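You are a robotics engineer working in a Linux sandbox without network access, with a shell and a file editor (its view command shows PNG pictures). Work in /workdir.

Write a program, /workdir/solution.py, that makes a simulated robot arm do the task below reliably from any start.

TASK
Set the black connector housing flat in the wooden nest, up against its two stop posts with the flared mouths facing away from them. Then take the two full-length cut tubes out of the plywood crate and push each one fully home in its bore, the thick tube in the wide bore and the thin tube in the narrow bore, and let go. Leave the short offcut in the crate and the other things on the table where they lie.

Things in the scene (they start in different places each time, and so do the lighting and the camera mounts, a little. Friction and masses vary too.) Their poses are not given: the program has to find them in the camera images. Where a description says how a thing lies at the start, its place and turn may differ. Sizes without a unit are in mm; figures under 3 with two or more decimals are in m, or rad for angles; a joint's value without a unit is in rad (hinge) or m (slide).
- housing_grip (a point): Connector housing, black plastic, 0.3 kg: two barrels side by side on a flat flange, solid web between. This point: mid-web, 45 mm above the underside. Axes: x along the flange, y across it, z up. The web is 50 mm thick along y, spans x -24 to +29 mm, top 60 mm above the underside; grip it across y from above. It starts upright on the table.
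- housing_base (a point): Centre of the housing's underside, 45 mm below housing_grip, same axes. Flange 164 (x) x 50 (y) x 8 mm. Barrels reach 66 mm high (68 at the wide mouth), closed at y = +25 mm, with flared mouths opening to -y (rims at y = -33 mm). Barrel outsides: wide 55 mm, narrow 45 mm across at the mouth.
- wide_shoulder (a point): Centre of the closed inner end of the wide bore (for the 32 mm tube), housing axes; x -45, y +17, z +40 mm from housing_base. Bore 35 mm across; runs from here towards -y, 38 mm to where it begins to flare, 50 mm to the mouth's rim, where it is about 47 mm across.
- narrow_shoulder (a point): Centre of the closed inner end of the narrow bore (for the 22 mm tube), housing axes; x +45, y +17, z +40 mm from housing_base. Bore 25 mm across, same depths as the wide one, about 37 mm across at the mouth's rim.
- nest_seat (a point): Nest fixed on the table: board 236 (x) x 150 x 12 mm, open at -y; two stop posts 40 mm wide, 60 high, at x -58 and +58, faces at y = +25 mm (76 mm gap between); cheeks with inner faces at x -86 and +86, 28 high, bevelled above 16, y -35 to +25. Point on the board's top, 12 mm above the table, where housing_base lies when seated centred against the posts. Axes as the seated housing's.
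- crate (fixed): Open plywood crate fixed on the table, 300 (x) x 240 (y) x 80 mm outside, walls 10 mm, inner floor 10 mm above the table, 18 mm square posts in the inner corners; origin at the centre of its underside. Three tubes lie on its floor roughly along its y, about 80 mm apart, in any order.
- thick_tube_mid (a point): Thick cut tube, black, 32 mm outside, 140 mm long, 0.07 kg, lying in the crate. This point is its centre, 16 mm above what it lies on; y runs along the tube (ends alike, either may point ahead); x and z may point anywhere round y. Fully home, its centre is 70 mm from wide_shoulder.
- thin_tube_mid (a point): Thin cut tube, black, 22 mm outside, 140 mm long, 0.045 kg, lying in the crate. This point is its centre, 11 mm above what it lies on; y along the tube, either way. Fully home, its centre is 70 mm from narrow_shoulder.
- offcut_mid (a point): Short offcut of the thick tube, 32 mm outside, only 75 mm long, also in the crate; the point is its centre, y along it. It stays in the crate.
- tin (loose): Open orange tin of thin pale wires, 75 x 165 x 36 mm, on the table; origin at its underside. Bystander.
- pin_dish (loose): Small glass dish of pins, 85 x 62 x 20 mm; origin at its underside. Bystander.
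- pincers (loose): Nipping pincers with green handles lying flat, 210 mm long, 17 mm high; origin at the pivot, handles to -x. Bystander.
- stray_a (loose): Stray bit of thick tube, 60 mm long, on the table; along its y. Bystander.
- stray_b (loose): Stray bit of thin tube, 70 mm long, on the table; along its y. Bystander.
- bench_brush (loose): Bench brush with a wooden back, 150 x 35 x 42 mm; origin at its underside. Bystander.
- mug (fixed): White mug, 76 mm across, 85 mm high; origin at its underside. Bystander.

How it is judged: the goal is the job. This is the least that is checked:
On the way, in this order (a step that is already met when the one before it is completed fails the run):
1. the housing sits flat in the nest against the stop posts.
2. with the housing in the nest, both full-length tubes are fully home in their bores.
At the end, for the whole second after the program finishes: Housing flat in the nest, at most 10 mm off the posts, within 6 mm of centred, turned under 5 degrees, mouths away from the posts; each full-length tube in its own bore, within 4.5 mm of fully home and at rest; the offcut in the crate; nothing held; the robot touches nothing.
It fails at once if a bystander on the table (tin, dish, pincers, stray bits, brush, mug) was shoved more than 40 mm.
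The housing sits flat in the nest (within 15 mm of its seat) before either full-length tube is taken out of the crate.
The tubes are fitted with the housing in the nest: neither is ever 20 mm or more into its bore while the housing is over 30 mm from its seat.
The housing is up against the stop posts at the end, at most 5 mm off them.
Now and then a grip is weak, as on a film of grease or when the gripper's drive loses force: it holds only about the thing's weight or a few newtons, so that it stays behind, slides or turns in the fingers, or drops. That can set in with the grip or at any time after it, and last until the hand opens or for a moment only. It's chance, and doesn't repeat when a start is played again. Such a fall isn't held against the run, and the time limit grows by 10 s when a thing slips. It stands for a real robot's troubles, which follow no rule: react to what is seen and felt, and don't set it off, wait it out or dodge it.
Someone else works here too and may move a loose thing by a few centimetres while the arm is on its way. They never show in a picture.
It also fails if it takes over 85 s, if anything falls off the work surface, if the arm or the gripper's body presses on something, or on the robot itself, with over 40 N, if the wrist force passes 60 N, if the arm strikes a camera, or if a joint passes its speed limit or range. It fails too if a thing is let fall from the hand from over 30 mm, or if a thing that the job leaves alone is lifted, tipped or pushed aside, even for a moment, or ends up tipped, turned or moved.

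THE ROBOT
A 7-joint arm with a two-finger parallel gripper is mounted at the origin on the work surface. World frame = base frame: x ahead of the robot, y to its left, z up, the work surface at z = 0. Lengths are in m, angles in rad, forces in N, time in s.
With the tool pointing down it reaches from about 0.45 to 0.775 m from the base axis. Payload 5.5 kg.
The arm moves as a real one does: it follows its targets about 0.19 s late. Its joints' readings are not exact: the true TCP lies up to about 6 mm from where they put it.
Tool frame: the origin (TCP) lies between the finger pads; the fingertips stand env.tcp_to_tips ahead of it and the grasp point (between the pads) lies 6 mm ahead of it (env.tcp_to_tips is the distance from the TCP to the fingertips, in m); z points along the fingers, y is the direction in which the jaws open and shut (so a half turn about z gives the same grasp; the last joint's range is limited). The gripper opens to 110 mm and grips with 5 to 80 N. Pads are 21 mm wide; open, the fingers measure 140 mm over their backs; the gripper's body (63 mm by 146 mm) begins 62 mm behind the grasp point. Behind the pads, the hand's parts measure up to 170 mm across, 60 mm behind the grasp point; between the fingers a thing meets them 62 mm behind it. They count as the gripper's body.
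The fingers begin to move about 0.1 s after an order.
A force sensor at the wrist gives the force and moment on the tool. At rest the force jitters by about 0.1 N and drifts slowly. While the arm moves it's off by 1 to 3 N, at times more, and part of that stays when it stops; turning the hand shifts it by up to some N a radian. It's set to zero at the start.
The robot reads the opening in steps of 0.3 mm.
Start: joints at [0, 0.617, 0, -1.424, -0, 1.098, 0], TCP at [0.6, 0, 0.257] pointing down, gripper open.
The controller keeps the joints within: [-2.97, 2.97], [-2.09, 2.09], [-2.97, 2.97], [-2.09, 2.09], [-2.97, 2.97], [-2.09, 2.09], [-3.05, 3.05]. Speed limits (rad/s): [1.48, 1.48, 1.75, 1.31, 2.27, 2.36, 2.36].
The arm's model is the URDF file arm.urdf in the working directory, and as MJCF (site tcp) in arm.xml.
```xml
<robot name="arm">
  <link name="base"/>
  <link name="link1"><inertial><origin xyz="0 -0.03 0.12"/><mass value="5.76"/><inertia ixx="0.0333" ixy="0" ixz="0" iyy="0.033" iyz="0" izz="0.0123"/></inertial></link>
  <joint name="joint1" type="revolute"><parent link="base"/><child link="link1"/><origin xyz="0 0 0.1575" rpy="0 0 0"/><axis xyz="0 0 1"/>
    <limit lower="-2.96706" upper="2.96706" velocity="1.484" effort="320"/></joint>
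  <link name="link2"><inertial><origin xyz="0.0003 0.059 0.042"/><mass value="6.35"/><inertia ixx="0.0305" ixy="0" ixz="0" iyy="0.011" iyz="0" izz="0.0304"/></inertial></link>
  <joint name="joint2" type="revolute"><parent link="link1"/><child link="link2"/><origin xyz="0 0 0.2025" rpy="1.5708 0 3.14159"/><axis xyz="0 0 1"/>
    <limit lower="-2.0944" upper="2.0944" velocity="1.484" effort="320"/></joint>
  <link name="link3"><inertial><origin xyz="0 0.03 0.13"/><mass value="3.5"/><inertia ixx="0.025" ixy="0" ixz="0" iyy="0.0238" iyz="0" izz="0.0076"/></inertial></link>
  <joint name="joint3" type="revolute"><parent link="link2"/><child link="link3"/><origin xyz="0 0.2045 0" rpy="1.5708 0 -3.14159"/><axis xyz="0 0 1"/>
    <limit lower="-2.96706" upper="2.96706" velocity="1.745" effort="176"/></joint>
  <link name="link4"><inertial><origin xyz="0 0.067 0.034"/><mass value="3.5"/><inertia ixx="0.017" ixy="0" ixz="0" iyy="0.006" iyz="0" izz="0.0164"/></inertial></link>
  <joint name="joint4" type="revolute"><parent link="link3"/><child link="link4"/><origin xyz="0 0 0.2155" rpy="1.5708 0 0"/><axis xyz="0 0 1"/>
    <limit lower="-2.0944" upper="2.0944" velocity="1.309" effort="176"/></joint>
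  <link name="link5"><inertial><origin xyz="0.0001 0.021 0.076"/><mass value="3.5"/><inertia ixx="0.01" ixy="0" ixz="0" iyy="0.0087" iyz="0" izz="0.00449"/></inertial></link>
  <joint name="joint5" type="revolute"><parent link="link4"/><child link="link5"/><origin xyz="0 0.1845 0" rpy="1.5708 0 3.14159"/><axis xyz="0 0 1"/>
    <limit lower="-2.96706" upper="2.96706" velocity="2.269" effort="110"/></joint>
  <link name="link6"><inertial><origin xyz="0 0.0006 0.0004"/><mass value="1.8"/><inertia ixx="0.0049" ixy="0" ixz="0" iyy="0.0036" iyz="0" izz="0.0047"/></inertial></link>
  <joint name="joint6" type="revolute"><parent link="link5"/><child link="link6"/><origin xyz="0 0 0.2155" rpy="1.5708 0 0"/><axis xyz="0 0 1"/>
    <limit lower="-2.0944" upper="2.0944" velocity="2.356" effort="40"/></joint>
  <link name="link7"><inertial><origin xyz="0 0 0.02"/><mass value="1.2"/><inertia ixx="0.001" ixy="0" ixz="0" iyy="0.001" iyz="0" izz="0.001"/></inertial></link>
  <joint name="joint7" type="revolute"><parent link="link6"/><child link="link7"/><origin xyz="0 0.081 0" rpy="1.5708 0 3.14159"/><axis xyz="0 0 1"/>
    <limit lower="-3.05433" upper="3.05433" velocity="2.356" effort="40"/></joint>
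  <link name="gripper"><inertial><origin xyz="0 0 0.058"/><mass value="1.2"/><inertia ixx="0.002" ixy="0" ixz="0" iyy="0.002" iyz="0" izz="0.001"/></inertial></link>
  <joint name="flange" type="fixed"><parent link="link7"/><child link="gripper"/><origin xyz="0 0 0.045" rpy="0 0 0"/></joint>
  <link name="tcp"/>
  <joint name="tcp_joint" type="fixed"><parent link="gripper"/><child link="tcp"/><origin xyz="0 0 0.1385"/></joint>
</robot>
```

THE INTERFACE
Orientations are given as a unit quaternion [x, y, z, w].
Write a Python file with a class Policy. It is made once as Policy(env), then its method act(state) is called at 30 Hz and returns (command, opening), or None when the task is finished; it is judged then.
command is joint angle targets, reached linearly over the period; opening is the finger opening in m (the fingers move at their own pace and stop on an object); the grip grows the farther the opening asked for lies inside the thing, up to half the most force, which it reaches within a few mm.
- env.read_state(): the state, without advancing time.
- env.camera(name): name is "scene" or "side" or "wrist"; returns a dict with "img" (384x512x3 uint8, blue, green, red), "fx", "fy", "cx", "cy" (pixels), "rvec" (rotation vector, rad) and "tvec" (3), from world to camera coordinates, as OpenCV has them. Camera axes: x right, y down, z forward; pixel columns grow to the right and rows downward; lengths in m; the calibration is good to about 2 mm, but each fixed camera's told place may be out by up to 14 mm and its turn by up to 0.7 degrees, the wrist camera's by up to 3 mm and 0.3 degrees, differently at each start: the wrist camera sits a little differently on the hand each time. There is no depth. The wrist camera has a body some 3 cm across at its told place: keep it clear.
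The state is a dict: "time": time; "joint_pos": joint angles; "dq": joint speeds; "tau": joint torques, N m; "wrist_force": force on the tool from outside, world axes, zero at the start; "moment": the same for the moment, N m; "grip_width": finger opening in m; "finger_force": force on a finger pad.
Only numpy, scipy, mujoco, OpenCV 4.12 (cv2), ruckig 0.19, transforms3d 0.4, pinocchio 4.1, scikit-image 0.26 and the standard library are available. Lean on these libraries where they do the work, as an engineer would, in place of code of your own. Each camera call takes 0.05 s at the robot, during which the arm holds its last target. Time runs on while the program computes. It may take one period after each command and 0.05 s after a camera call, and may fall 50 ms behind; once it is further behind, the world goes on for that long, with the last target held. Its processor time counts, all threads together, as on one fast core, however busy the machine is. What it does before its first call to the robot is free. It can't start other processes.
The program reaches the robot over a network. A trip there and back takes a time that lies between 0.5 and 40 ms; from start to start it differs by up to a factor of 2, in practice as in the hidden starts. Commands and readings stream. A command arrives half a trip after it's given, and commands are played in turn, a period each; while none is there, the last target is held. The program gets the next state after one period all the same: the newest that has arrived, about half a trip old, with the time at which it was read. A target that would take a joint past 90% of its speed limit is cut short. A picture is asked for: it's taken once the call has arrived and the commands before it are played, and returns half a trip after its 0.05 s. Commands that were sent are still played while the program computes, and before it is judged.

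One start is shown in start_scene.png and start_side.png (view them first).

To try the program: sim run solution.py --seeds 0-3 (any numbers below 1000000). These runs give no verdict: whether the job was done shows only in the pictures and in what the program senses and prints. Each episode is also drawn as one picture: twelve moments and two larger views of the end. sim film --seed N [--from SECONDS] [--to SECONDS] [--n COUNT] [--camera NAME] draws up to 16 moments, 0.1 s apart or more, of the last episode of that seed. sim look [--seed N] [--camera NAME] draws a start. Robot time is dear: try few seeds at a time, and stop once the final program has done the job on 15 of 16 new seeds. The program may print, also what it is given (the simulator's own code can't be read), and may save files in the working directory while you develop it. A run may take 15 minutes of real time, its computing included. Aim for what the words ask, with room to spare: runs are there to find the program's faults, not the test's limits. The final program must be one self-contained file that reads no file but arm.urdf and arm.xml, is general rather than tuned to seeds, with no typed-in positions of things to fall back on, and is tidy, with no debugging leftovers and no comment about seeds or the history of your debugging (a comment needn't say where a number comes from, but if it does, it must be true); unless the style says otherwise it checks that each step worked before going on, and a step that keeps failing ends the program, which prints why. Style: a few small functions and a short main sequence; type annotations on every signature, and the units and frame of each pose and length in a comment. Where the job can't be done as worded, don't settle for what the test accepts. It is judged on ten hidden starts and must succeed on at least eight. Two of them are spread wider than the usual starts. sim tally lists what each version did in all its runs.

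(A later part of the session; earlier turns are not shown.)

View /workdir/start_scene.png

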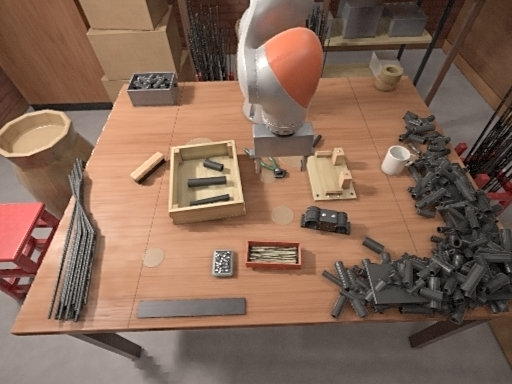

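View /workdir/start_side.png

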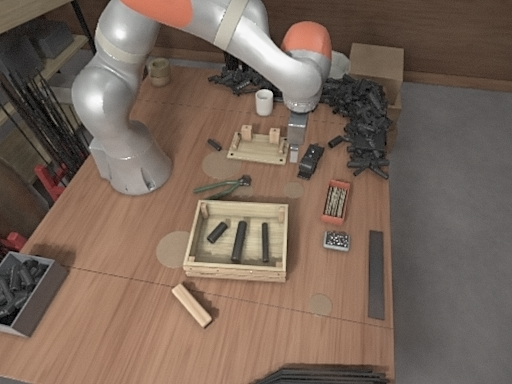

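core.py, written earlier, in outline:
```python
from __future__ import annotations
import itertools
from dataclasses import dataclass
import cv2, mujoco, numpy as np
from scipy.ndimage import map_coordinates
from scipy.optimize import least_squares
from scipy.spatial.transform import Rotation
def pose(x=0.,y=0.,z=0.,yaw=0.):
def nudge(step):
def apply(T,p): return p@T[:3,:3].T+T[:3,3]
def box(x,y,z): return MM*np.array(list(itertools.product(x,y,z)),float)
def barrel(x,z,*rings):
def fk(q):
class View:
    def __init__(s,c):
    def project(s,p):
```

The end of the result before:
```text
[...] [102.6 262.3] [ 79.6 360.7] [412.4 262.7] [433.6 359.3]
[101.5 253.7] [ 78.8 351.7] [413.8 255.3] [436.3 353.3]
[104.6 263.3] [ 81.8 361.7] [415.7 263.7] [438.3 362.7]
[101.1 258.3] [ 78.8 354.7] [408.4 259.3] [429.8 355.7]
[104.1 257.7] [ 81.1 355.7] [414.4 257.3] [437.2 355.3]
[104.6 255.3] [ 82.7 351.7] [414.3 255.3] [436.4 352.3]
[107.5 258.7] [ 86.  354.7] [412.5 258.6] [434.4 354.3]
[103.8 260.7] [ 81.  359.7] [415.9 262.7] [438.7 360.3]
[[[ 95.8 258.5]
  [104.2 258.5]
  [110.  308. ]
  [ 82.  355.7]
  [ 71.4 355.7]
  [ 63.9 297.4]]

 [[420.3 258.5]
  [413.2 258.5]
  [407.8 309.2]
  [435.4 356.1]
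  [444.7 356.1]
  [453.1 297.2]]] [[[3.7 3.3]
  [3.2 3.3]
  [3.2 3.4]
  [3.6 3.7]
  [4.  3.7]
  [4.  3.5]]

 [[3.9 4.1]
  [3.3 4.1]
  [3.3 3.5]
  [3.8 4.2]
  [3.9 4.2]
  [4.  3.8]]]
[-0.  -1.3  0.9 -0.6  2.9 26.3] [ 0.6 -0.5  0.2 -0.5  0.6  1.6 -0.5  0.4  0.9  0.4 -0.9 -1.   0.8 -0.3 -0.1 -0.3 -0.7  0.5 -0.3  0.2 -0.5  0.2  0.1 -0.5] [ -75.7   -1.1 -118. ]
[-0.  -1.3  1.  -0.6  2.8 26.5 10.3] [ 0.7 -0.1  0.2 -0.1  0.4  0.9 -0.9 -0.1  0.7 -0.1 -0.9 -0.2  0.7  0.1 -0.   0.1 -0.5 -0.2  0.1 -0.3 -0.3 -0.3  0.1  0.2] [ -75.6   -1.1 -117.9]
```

```bash
cd /workdir; cat > g2.py <<'E'
from core import *
import pickle,glob
np.set_printoptions(precision=1,suppress=True,linewidth=160)
c=[pickle.load(open(f,'rb')) for f in sorted(glob.glob('d/cap*'))]
def rect(v,T,hx,hy,res):
    g=np.stack(np.meshgrid(np.arange(-hx,hx,res),np.arange(hy,-hy,-res)),-1)
    uv=v.project(apply(T,np.dstack([g,np.zeros(g.shape[:2])]))).astype(np.float32)
    im=cv2.remap(v.img,uv,None,cv2.INTER_CUBIC)
    for x in np.arange(-.2,.2,.01):
        u=int(round((x+hx)/res));w=int(round((hy-x)/res));col=(255,0,0) if round(x*100)%5 else (0,0,255)
        for y in np.arange(-.2,.2,.01):
            cv2.circle(im,(u,int(round((hy-y)/res))),1,(0,0,255) if round(x*100)%5==0 and round(y*100)%5==0 else (255,0,0),-1)
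    return im
v=View(c[2][3])
P=v.back(np.array([(145,923-768),(262.5,931-768),(252,1094-768)]),.012);print(P*1000)
ex=P[1]-P[2];yaw=np.arctan2(ex[1],ex[0]);ctr=(P[0]+P[2])/2
print(np.linalg.norm(P[0]-P[1]),np.linalg.norm(ex))
a=[rect(v,pose(ctr[0],ctr[1],z,yaw),.14,.1,.0003) for z in (.012,.072)]
s=pickle.load(open('d/start_10.pk','rb'))[2];v=View(s)
b=[]
for i,uv in ((10,None),(16,None)):
    v=View(pickle.load(open(f'd/start_{i}.pk','rb'))[2])
    m=((v.r-v.b<15)&(v.g>120)).astype(np.uint8);n,l,st,ce=cv2.connectedComponentsWithStats(m)
    ce=ce[1:][(st[1:,4]>100)&(st[1:,4]<400)&(abs(st[1:,2]-st[1:,3])<4)];P=v.back(ce,.061);print(P*1000,np.linalg.norm(P[0]-P[1]))
    ex=P[0]-P[1];ctr=P[:2].mean(0);b.append(rect(v,pose(ctr[0],ctr[1],.06,np.arctan2(ex[1],ex[0])),.14,.06,.0003))
cv2.imwrite('m.png',np.vstack([np.hstack(a),np.hstack(b)]))
E
python g2.py
```

View /workdir/m.png

```text
[[536.7 242.5  12. ]
 [528.  118.2  12. ]
 [327.9 130.8  12. ]]
0.12461779507431058 0.20055585514940802
[[608.   64.7  61. ]
 [578.8  66.1  61. ]] 0.029259633144851648
[[ 706.  -164.4   61. ]
 [ 577.   -51.8   61. ]
 [ 572.6  -81.1   61. ]] 0.17122735149405313
```

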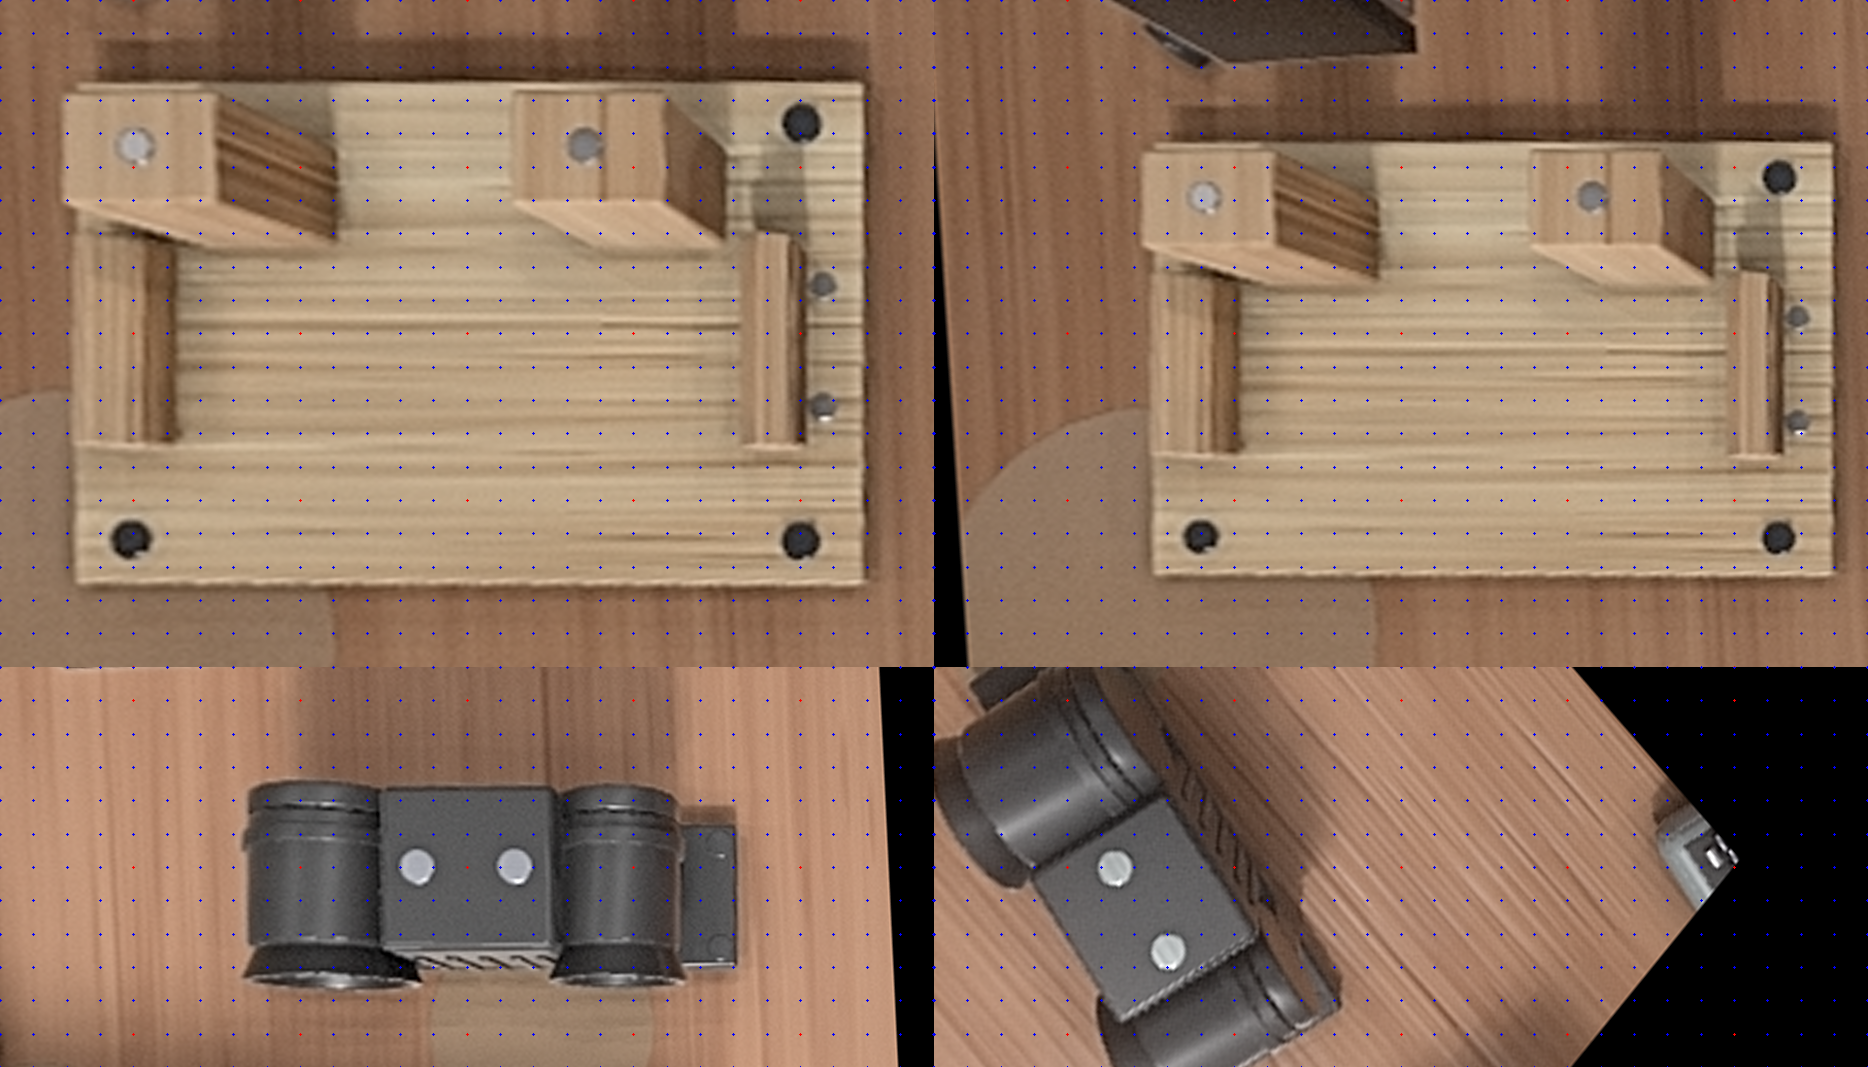

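```bash
cd /workdir; cat > p1.py <<'E'
"""Seat the connector housing in its nest, then push the two cut tubes home in its bores.

Lengths are in m, angles in rad, forces in N and times in s, unless a comment says mm or px.
A pose is a 4x4 matrix, in the world frame unless a comment names another.
The hand frame has its origin between the pads, x towards the wrist camera, y along the jaws'
travel and z up the fingers. The housing, nest and tube frames are those of the task.
"""
from __future__ import annotations

import itertools
from collections.abc import Callable, Generator, Sequence
from dataclasses import dataclass
from typing import Any

import cv2
import mujoco
import numpy as np
import ruckig
from scipy.ndimage import map_coordinates
from scipy.optimize import least_squares
from scipy.spatial.transform import Rotation

Array = np.ndarray
Steps = Generator[tuple[Array, float], None, Any]  # yields (joint targets, opening) each period
inv, norm = np.linalg.inv, np.linalg.norm
MM = 1e-3
PERIOD = 1 / 30


class Failed(Exception):
    """A step keeps failing; the message says why."""


# ---------------------------------------------------------------- geometry

def pose(x: float = 0, y: float = 0, z: float = 0, yaw: float = 0, pitch: float = 0, roll: float = 0) -> Array:
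    """Pose from a position (m) and turns (rad) about z, the new y and the new x."""
    out = np.eye(4)
    out[:3, :3] = Rotation.from_euler("ZYX", [yaw, pitch, roll]).as_matrix()
    out[:3, 3] = x, y, z
    return out


def coords(frame: Array) -> Array:
    """The six arguments of pose() that give this pose."""
    return np.r_[frame[:3, 3], Rotation.from_matrix(frame[:3, :3]).as_euler("ZYX")]


def level(frame: Array) -> Array:
    """The pose with its pitch and roll taken out."""
    return pose(*coords(frame)[:4])


def wrap(angle: float) -> float:
    return (angle + np.pi) % (2 * np.pi) - np.pi


def apply(frame: Array, points: Array) -> Array:
    """Points (..., 3; m) given in a frame, expressed in that frame's parent."""
    return points @ frame[:3, :3].T + frame[:3, 3]


def box(xs: Sequence[float], ys: Sequence[float], zs: Sequence[float]) -> Array:
    """Corners (m) of a box whose extents are given in mm."""
    return MM * np.array(list(itertools.product(xs, ys, zs)), float)


def barrel(x: float, z: float, *rings: tuple[float, float]) -> Array:
    """Points (m) on rings (y, radius) round an axis along y through x, z; arguments in mm."""
    a = np.linspace(0, 2 * np.pi, 40, endpoint=False)
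    return MM * np.vstack([np.c_[x + r * np.cos(a), np.full(len(a), y), z + r * np.sin(a)] for y, r in rings])


def finger_boxes(opening: float, thickness: float, length: float) -> list[Array]:
    """Two boxes (hand frame) from the pad faces outwards and the tips upwards; opening in m, sizes in mm."""
    gap = opening / 2 / MM
    return [box((-10.5, 10.5), (s * gap, s * (gap + thickness)), (-13, length - 13)) for s in (1, -1)]


@dataclass(frozen=True)
class Tube:
    name: str
    radius: float  # m
    bore_x: float  # m, its bore's axis in the housing frame

    @property
    def parts(self) -> list[Array]:
        return [barrel(0, 0, (-70, self.radius / MM), (70, self.radius / MM))]

    def at_bore(self, gap: float) -> Array:
        """The tube's pose in the housing frame when it is gap (m) short of home."""
        return pose(self.bore_x, 0.017 - 0.070 - gap, 0.040)


TUBES = (Tube("thick tube", 0.016, -0.045), Tube("thin tube", 0.011, 0.045))
# Convex parts of the housing, housing frame: flange, web, two barrels, two flares.
HOUSING = [box((-82, 82), (-25, 25), (0, 8)), box((-24, 29), (-25, 25), (8, 60)),
           barrel(-45, 40, (-21, 24), (25, 24)), barrel(45, 40, (-21, 19), (25, 19)),
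           barrel(-45, 40, (-33, 27.5), (-21, 22)), barrel(45, 40, (-33, 22.5), (-21, 17))]
# Bright rivets on the web (housing frame) and screws in the nest (nest frame), measured in wrist pictures.
RIVETS = MM * np.array([(-13, 0, 61), (17, 0, 61)])
RIVET_RIM = 0.005 * np.array([(np.cos(a), np.sin(a), 0) for a in np.linspace(0, 2 * np.pi, 24, endpoint=False)])
SCREWS = np.vstack([box((-100, 100), (-64, 60), (1,)), box((-106, 106), (-23, 13), (1,)), box((-58, 58), (39,), (61,))])
BOARD_TOP, CRATE_FLOOR, CRATE_TOP = 0.012, 0.010, 0.080  # m above the table
TIP_DEPTH = 0.013  # m from the hand's origin down to the fingertips
REACH = (0.43, 0.78)  # m from the base axis, tool pointing down


# ---------------------------------------------------------------- vision

class View:
    """One picture with its camera's pose."""

    def __init__(self, shot: dict[str, Any]) -> None:
        self.matrix = np.array([[shot["fx"], 0, shot["cx"]], [0, shot["fy"], shot["cy"]], [0, 0, 1]])
        to_camera = np.eye(4)
        to_camera[:3, :3] = Rotation.from_rotvec(np.ravel(shot["rvec"])).as_matrix()
        to_camera[:3, 3] = np.ravel(shot["tvec"])
        self.camera = inv(to_camera)
        blue, self.green, red = cv2.split(cv2.GaussianBlur(shot["img"].astype(np.float32), (0, 0), 0.7))
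        self.bright = np.log(red + 30)
        warm = red - blue  # high on wood, near zero on plastic and steel
        self.warm = warm / max(float(np.percentile(warm[::4, ::4], 70)), 10)
        self.dark = np.clip((0.6 - self.warm) / 0.3, 0, 1) * np.clip((150 - self.green) / 40, 0, 1)
        self.yellow = (self.green - blue) / (np.abs(warm) + 8) * (self.warm > 0.35)
        self.clear = np.ones(red.shape, np.uint8)  # zero where something is known to be in the way

    def project(self, points: Array) -> Array:
        """World points (..., 3) to px."""
        rays = apply(inv(self.camera), points) @ self.matrix.T
        return rays[..., :2] / rays[..., 2:]

    def on_plane(self, pixels: Array, z: float) -> Array:
        """World points at height z that are seen at the pixels (n, 2)."""
        rays = np.c_[pixels, np.ones(len(pixels))] @ (self.camera[:3, :3] @ inv(self.matrix)).T
        return self.camera[:3, 3] + rays * (z - self.camera[2, 3]) / rays[:, 2:]

    def paint(self, mask: Array, frame: Array, parts: Sequence[Array], value: int, margin: int) -> None:
        """Fill the outlines of convex parts (given in the frame), grown by margin px."""
        for part in parts:
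            hull = cv2.convexHull(np.rint(self.project(apply(frame, part))).astype(np.int32))
            cv2.fillConvexPoly(mask, hull, value)
            cv2.polylines(mask, [hull], True, value, 2 * margin + 1)

    def ignore(self, frame: Array, parts: Sequence[Array]) -> None:
        """Leave these convex parts (given in the frame) out of later measurements."""
        self.paint(self.clear, frame, parts, 0, 4)


def sample(image: Array, pixels: Array) -> Array:
    """Interpolated values at pixels (..., 2); zero outside the image."""
    return map_coordinates(image, [pixels[..., 1], pixels[..., 0]], order=1, output=np.float32)


def outline(view: View, frame: Array, parts: Sequence[Array]) -> tuple[Array, Array]:
    """Visible points (n, 3; in the frame) on the parts' joint outline, and its outward image normals (n, 2)."""
    points, normals = [], []
    for k, part in enumerate(parts):
        pixels = view.project(apply(frame, part))
        ring = cv2.convexHull(pixels.astype(np.float32), returnPoints=False).ravel()
        ring = np.r_[ring, ring[0]]
        sides = np.diff(pixels[ring], axis=0)
        ends = np.r_[0, np.cumsum(norm(sides, axis=1))]
        marks = np.linspace(0, ends[-1], int(np.clip(ends[-1] / 4, 12, 200)), endpoint=False)
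        spots = np.stack([np.interp(marks, ends, part[ring, i]) for i in range(3)], 1)
        along = sides[np.searchsorted(ends, marks, side="right") - 1]
        free = view.clear.copy()
        view.paint(free, frame, [*parts[:k], *parts[k + 1:]], 0, 1)
        keep = sample(free, view.project(apply(frame, spots))) > 0.99
        points.append(spots[keep])
        normals.append((along[:, ::-1] * [1, -1] / norm(along, axis=1, keepdims=True))[keep])
    return np.vstack(points), np.vstack(normals)


def edge_offsets(image: Array, pixels: Array, normals: Array, window: int) -> tuple[Array, Array]:
    """How far (px) along each normal the image rises most steeply, and how steeply."""
    offsets = np.arange(-window - 1, window + 1.1, 0.5)
    profile = sample(image, pixels[:, None] + normals[:, None] * offsets[:, None])
    slope = (profile[:, 2:] - profile[:, :-2]) * np.exp(-0.5 * (offsets[1:-1] / (1.5 * window)) ** 2)
    rows, best = np.arange(len(slope)), slope[:, 1:-1].argmax(axis=1) + 1
    left, top, right = (slope[rows, best + k] for k in (-1, 0, 1))
    vertex = np.clip(0.5 * (right - left) / np.maximum(2 * top - left - right, 1e-6), -1, 1)
    return offsets[best + 1] + 0.5 * vertex, top


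def fit_outline(view: View, start: Array, parts: Sequence[Array], slack: Sequence[float],
                passes: Sequence[tuple[Array, int]], discs: Sequence[Array] = ()) -> tuple[Array, float]:
    """Fit a dark thing, with bright discs on it, to the picture's edges.

    slack is how far the pose is expected to differ from start, as pose() arguments in its own frame;
    each pass is an image and a search window (px). Returns the pose and the share of its outline found.
    """
    change, slack, share = np.zeros(6), np.array(slack), 0.0
    for image, window in passes:
        frame = start @ pose(*change)
        points, normals = outline(view, frame, parts)
        if len(points) < 20:
            return start, 0.0
        count = len(points)
        if discs and image is view.bright:
            rims, outward = outline(view, frame, discs)
            points, normals = np.vstack([points, rims]), np.vstack([normals, -outward])
        seen = view.project(apply(frame, points))
        offsets, strength = edge_offsets(image, seen, normals, window)
        moved = [view.project(apply(start @ pose(*(change + 1e-5 * d)), points)) for d in np.eye(6)]
        jacobian = np.einsum("knj,nj->nk", np.array(moved) - seen, normals) / 1e-5 * slack
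        trust, step = np.clip(strength / 0.06, 0, 1), np.zeros(6)
        for scale in window * np.array([1, 0.5, 0.3, 0.2, 0.2]):
            weighted = jacobian.T * trust / (1 + ((offsets - jacobian @ step) / scale) ** 2) / window ** 2
            step = np.linalg.solve(weighted @ jacobian + np.eye(6), weighted @ offsets - change / slack)
        change = change + step * slack
        share = float(np.mean(((np.abs(offsets - jacobian @ step) < 1.5) & (strength > 0.03))[:count]))
    return start @ pose(*change), share


def find_rectangles(maps: Sequence[tuple[View, Array]], z: float, centre: Array, half: float,
                    size: tuple[float, float], count: int, skip: Array | None = None) -> list[tuple[Array, float]]:
    """Best places (pose with x along size[0], score) for a rectangle that is high inside and low around.

    Searches the images, averaged on the plane at height z, within half (m) of centre (world x, y) and
    within the arm's reach, but not in the crate whose pose is skip.
    """
    cell = half / 70
    axis = cell * np.arange(-70, 71)
    grid = np.dstack([*np.meshgrid(centre[0] + axis, centre[1] + axis), np.full((len(axis),) * 2, z)])
    seen = [(sample(image, view.project(grid)), sample(view.clear, view.project(grid))) for view, image in maps]
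    plan = sum(value * clear for value, clear in seen) / np.maximum(sum(clear for _, clear in seen), 1)
    rim = max(0.2 * size[1], 0.012)
    span = int((norm(size) / 2 + rim) / cell) + 1
    u, v = np.meshgrid(*[cell * np.arange(-span, span + 1)] * 2)
    yaws, scores = np.arange(0, np.pi, np.pi / 36), []
    for yaw in yaws:
        beyond = np.maximum(np.abs(u * np.cos(yaw) + v * np.sin(yaw)) - size[0] / 2,
                            np.abs(v * np.cos(yaw) - u * np.sin(yaw)) - size[1] / 2)
        inside = np.clip(0.5 - beyond / cell, 0, 1)
        around = np.clip(0.5 - (beyond - rim) / cell, 0, 1) - inside
        scores.append(cv2.filter2D(plan, -1, (inside / inside.sum() - around / around.sum()).astype(np.float32)))
    best, turn = np.max(scores, axis=0), np.argmax(scores, axis=0)
    best[np.abs(norm(grid[..., :2], axis=2) - np.mean(REACH)) > np.ptp(REACH) / 2 + 0.04] = -1
    if skip is not None:
        best[np.all(np.abs(apply(inv(skip), grid)[..., :2]) < (0.17, 0.14), axis=2)] = -1
    found = []
    for _ in range(count):
        at = np.unravel_index(best.argmax(), best.shape)
        found.append((pose(*grid[at], yaws[turn[at]]), float(best[at])))
        best[norm(grid - grid[at], axis=2) < 0.4 * size[0]] = -1
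    return found


def round_spots(mask: Array, smallest: float, largest: float) -> Array:
    """Centres (n, 2; px) of the roughly round blobs whose diameter (px) lies in the range."""
    _, _, stats, centres = cv2.connectedComponentsWithStats(mask.astype(np.uint8), connectivity=4)
    short, long, area = stats[:, 2:4].min(axis=1), stats[:, 2:4].max(axis=1), stats[:, 4]
    return centres[(short >= smallest) & (long <= largest) & (short > 0.65 * long) & (area > 0.55 * short * long)]


def survey(views: Sequence[View]) -> tuple[Array, Array]:
    """Rough poses of the crate and the nest, each up to a half turn, from the fixed cameras."""
    ahead = np.array([np.mean(REACH), 0])
    plywood = []
    for view in views:
        table = np.median(sample(view.yellow, view.project(box(range(400, 800, 20), range(-400, 400, 20), (0,)))))
        plywood.append((view, np.clip((view.yellow - table - 0.03) / 0.1, 0, 1)))
    (crate, crate_score), = find_rectangles(plywood, CRATE_TOP, ahead, 0.6, (0.300, 0.240), 1)
    (nest, nest_score), = find_rectangles(plywood, BOARD_TOP, ahead, 0.6, (0.236, 0.150), 1, crate)
    if min(crate_score, nest_score) < 0.15:
        raise Failed("the fixed cameras do not show both the crate and the nest")
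    return crate, nest


def see_nest(view: View) -> Array | None:
    """The nest's pose from the pattern of its screws."""
    wood = cv2.medianBlur(np.clip(100 * view.warm, 0, 255).astype(np.uint8), 41) / 100
    spots = round_spots((view.warm < 0.55 * wood) & (view.clear > 0), 4, 30)
    places = view.on_plane(spots, BOARD_TOP)
    most, nest, pairs = 4, None, None
    for (a, b), (c, d) in itertools.product(itertools.combinations(places, 2), itertools.permutations(SCREWS[:4], 2)):
        if abs(norm(b - a) / norm(d - c) - 1) < 0.05:
            yaw = np.arctan2(*(b - a)[1::-1]) - np.arctan2(*(d - c)[1::-1])
            guess = pose(*(a + b) / 2, yaw) @ pose(*-(c + d) / 2)
            misses = norm(view.project(apply(guess, SCREWS))[:, None] - spots, axis=2)
            hits = misses.min(axis=1) < 9
            if hits.sum() > most:
                most, nest, pairs = hits.sum(), guess, (SCREWS[hits], spots[misses.argmin(axis=1)[hits]])
    if nest is None:
        return None
    fit = least_squares(lambda x: (view.project(apply(nest @ pose(*x), pairs[0])) - pairs[1]).ravel(),
                        np.zeros(4), loss="cauchy", x_scale=MM)
    return nest @ pose(*fit.x)


def rivet_spots(view: View) -> Array:
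    """Centres (n, 2; px) of round spots that are bright on black."""
    ground = cv2.medianBlur(view.green.astype(np.uint8), 71)
    return round_spots((view.green > 1.35 * ground + 5) & (view.warm < 0.4) & (view.clear > 0), 8, 55)


def see_housing(view: View) -> Array | None:
    """The upright housing's pose: a pair of rivets places it, its outline decides which way it faces."""
    fits = [(None, 0.55)]
    eye = view.camera[:3, 3]
    for pair in itertools.permutations(rivet_spots(view), 2):
        a, b = view.on_plane(np.array(pair), RIVETS[0, 2])
        middle = eye + ((a + b) / 2 - eye) * norm(RIVETS[1] - RIVETS[0]) / norm(b - a)
        guess = pose(*middle, np.arctan2(*(b - a)[1::-1])) @ pose(*-RIVETS.mean(axis=0))
        if -0.02 < guess[2, 3] < 0.12:
            passes = [(view.warm, 10), (view.warm, 5), (view.bright, 4), (view.bright, 2), (view.bright, 2)]
            fits.append(fit_outline(view, guess, HOUSING, (0.003, 0.003, 0.005, 0.05, 0.05, 0.05), passes,
                                    [rivet + RIVET_RIM for rivet in RIVETS]))
    return max(fits, key=lambda fit: fit[1])[0]


def fit_tube(view: View, tube: Tube, guess: Array, slack: Sequence[float]) -> tuple[Array, float]:
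    """The tube's pose near guess and the share of its outline found; slack as in fit_outline."""
    passes = [(view.warm, 14), (view.warm, 8), (view.bright, 5), (view.bright, 3), (view.bright, 2)]
    return fit_outline(view, guess, tube.parts, slack, passes)


def calibrate_mount(view: View, hand: Array, opening: float) -> Array:
    """The wrist camera's true pose in the hand frame, from where the open pads appear."""
    pads = finger_boxes(opening, 3, 26.5)
    points, normals = outline(view, hand, pads)

    def contrast(frame: Array) -> float:
        pixels = view.project(apply(frame, points))
        return np.clip(sample(view.bright, pixels + normals) - sample(view.bright, pixels - normals), -0.2, 0.2).sum()

    shifts = box(*[np.arange(-4, 4.1, 0.8)] * 2, np.arange(-4, 4.1, 2))
    start = max((hand @ pose(*shift) for shift in shifts), key=contrast)
    seen, share = fit_outline(view, start, pads, (0.002, 0.002, 0.002, 0.004, 1e-5, 0.002),
                              [(view.bright, 3), (view.bright, 2), (view.bright, 2)])
    return inv(seen if share > 0.6 else hand) @ view.camera
E
cat > t1.py <<'E'
from p1 import *
import pickle,glob,time,p1
from core import fk
np.set_printoptions(precision=1,suppress=True,linewidth=160)
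H=lambda q: fk(q)@pose(z=.006,pitch=np.pi)
def draw(im,v,T,parts,col=(0,255,0)):
    p,n=outline(v,T,parts)
    for u in v.project(apply(T,p)): 
        im[int(round(u[1])),int(round(u[0]))]=col
if __name__=='__main__':
  ims=[];ws=[]
  for i in range(24):
    S=pickle.load(open(f'd/start_{i}.pk','rb'));t=time.process_time()
    V=[View(c) for c in S[:2]];cr,ne=survey(V)
    hs=find_rectangles([(v,v.dark) for v in V],.04,np.array([.6,0]),.45,(.15,.06),3,cr);t1=time.process_time()
    w=View(S[2]);hand=H(S[2]['q']);told=inv(hand)@w.camera;m=calibrate_mount(w,hand,S[2]['w']);t2=time.process_time()
    w.camera=hand@m;im=S[2]['img'].copy();draw(im,w,hand,finger_boxes(.1104,3,26.5));w.ignore(hand,finger_boxes(.1104,15,62))
    h=see_housing(w);t3=time.process_time()
    print(i,coords(inv(told)@m)*1000,np.array([s*10 for _,s in hs]),None if h is None else (coords(h)*1000,(h-hs[0][0])[:2,3]*1000),np.array([t1-t,t2-t1,t3-t2])*1000)
    if h is not None: draw(im,w,h,HOUSING)
    ws.append(im)
    im=S[0]['img'].copy();draw(im,V[0],cr,[box((-150,150),(-120,120),(0,))]);draw(im,V[0],ne,[box((-118,118),(-75,75),(0,))]);draw(im,V[0],hs[0][0],[box((-75,75),(-30,30),(0,))],(0,255,255))
    ims.append(im[90:320,120:460])
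  cv2.imwrite('m.png',np.vstack([np.hstack(ims[r*6:r*6+6]) for r in range(4)]))
  cv2.imwrite('m2.png',np.vstack([np.hstack(ws[r*4:r*4+4]) for r in range(4)]))
E
OMP_NUM_THREADS=1 python t1.py
```

View /workdir/m.png

View /workdir/m2.png

```text
0 [-1.  -2.7  0.5  0.4 -0.1  0. ] [5.3 3.3 3.2] (array([  555.3,    95.2,    -4. , -1901.3,     4.3,     5.5]), array([19.6, -1.3])) [148.8  31.   48.1]
1 [ 1.9 -2.   0.4  0.1 -0.   0. ] [5.2 2.8 2.5] (array([  654.6,    84.2,    -4.1, -1093.6,    18.4,    15.7]), array([ 3.2, 13.5])) [143.4  30.4  26.1]
2 [-0.6 -2.9 -1.  -0.4  0.1 -0. ] [5.3 3.3 3.2] (array([  646.6,    -2.1,    -0.9, -2067.1,    15.9,    11.5]), array([  1.6, -21.4])) [143.2  30.7  48.8]
3 [-0.1 -1.   1.2  0.  -0.   0. ] [4.7 2.8 2.6] (array([ 539.8,  140.1,  -17.1, -274.3,    5. ,  -17.4]), array([-15.2,  11.5])) [143.3  31.1  26.7]
4 [-0.1  0.3 -1.9  0.1 -0.   0. ] [4.8 3.1 2.6] (array([  553.4,    88.4,    -3.1, -2196.5,    17.6,     2.4]), array([17.7, -1.6])) [143.2  31.6  27.5]
5 [-0.6  1.6 -1.  -0.   0.  -0. ] [5.1 3.6 2.8] (array([ 605.8,   82.3,   -4.3, -129.7,    6.7,    3.4]), array([ 5.8, 11.5])) [144.2  31.9  27.9]
6 [-1.  -1.6  2.2 -0.4  0.  -0. ] [4.6 3.1 2.9] None [144.7  31.2   5.1]
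7 [ 0.8 -1.2  0.7  0.1 -0.   0. ] [5.  3.1 3. ] (array([  608.4,    86.8,    -1.4, -2374.4,    13.7,    -2.2]), array([ 14.8, -16.1])) [144.4  31.7  30.1]
8 [ 0.8 -1.6  0.6 -1.4  0.2 -0. ] [5.  2.6 2.5] (array([627.9, -66.2,  -4.1, 223.3, -27.5,   1.4]), array([2.2, 4.5])) [145.5  31.8  27.5]
9 [-1.2 -1.   0.7  0.4 -0.1  0. ] [5.1 3.5 2.7] (array([  474.4,    21.1,    -5.3, -2067.2,    18.3,    13. ]), array([  9.4, -11.1])) [144.8  31.   92.6]
10 [ 1.9 -2.2 -1.9 -0.   0.  -0. ] [5.3 3.2 2.8] (array([594. ,  64.5,  -1.8, -48.5, -11.5,   1.5]), array([ 6.8, -6.2])) [145.4  31.7  28.1]
11 [-0.9 -2.9 -1.6 -0.5  0.1 -0. ] [6.  3.3 3.1] (array([ 503.3,  -87.4,   -5.9, 1689.1,  -13.4,   -8.4]), array([-13.1,   9. ])) [146.5  32.8  28.9]
12 [ 0.1 -0.4  2.2  0.1  0.   0. ] [4.6 3.5 2.8] (array([  661. ,   125. ,    -2.5, -2360.4,    17.3,     6.7]), array([3.1, 2.9])) [147.2  32.4  74.3]
13 [-1.6 -1.3  1.2 -0.4  0.1 -0. ] [4.9 3.2 2.8] (array([ 575.9,  -93.7,   -3.5, -531.3,  -17.2,    0.9]), array([ 8.1, -3.7])) [147.6  32.2  51. ]
14 [-0.7 -2.1  0.2 -0.1 -0.  -0. ] [4.6 2.7 2.6] None [146.2  33.    4.7]
15 [ 2.6 -0.9  2.2 -0.1  0.1 -0. ] [4.9 2.6 2.4] (array([642.7, 168.6,  -2.6, 181.9,   2.3,   4.2]), array([-2.3, -5. ])) [147.9  31.7  27.7]
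16 [ 0.3 -2.8  1.4 -0.5  0.1 -0. ] [5.1 3.2 2.7] (array([  578.3,   -63.4,    -2.8, -1723.6,    21.8,     6. ]), array([-2.5, -5.5])) [149.6  32.1  28.9]
17 [ 0.3  0.4  2.4 -1.3  0.2 -0. ] [4.5 2.9 2.6] (array([  452.1,   -58.1,    -9.6, -2994.7,    16.9,     5.5]), array([-6.5,  6.2])) [146.7  34.1  50.9]
18 [-0.5 -3.1  1.4 -0.3  0.1 -0. ] [5.2 3.7 3.4] (array([ 684.9,  138.8,   -4.1, 1249.7,   -1.8,  -19.3]), array([ 1.3, -9. ])) [146.1  33.   91.6]
19 [ 1.5 -1.6 -0.3 -0.3  0.  -0. ] [5.7 3.3 2.7] (array([ 574.9,  -56.2,   -4.2, 1216.5,   18. ,  -11.2]), array([ -5.8, -11.2])) [145.8  32.3  28.7]
20 [-0.2 -1.1  1.2  0.5 -0.1  0. ] [4.6 2.6 2.4] (array([  418. ,   126.9,    -9.3, -1662.9,   -13.7,    14.3]), array([-8.4, 11.2])) [146.2  32.7  27.2]
21 [-0.2 -0.2  1.  -0.  -0.  -0. ] [5.2 3.6 3. ] (array([627.6,  59.3,  -1.1, 984.4,   3.6,  -5.9]), array([ 1.9, -5. ])) [145.4  31.2  27. ]
22 [-0.5 -1.7 -1.1  0.2 -0.   0. ] [5.3 3.3 2.8] (array([ 457. ,  -51.4,   -6.1, 1533.7,   -4.6,   -7.9]), array([ 4.9, -6.4])) [147.9  32.   28.1]
23 [-0.4 -2.   2.3 -0.3  0.1 -0. ] [6.  3.5 3. ] (array([  539.5,   -28.4,    -4.8, -1137.3,     9.4,     8.1]), array([16.7,  3.8])) [145.8  31.6  74. ]
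```

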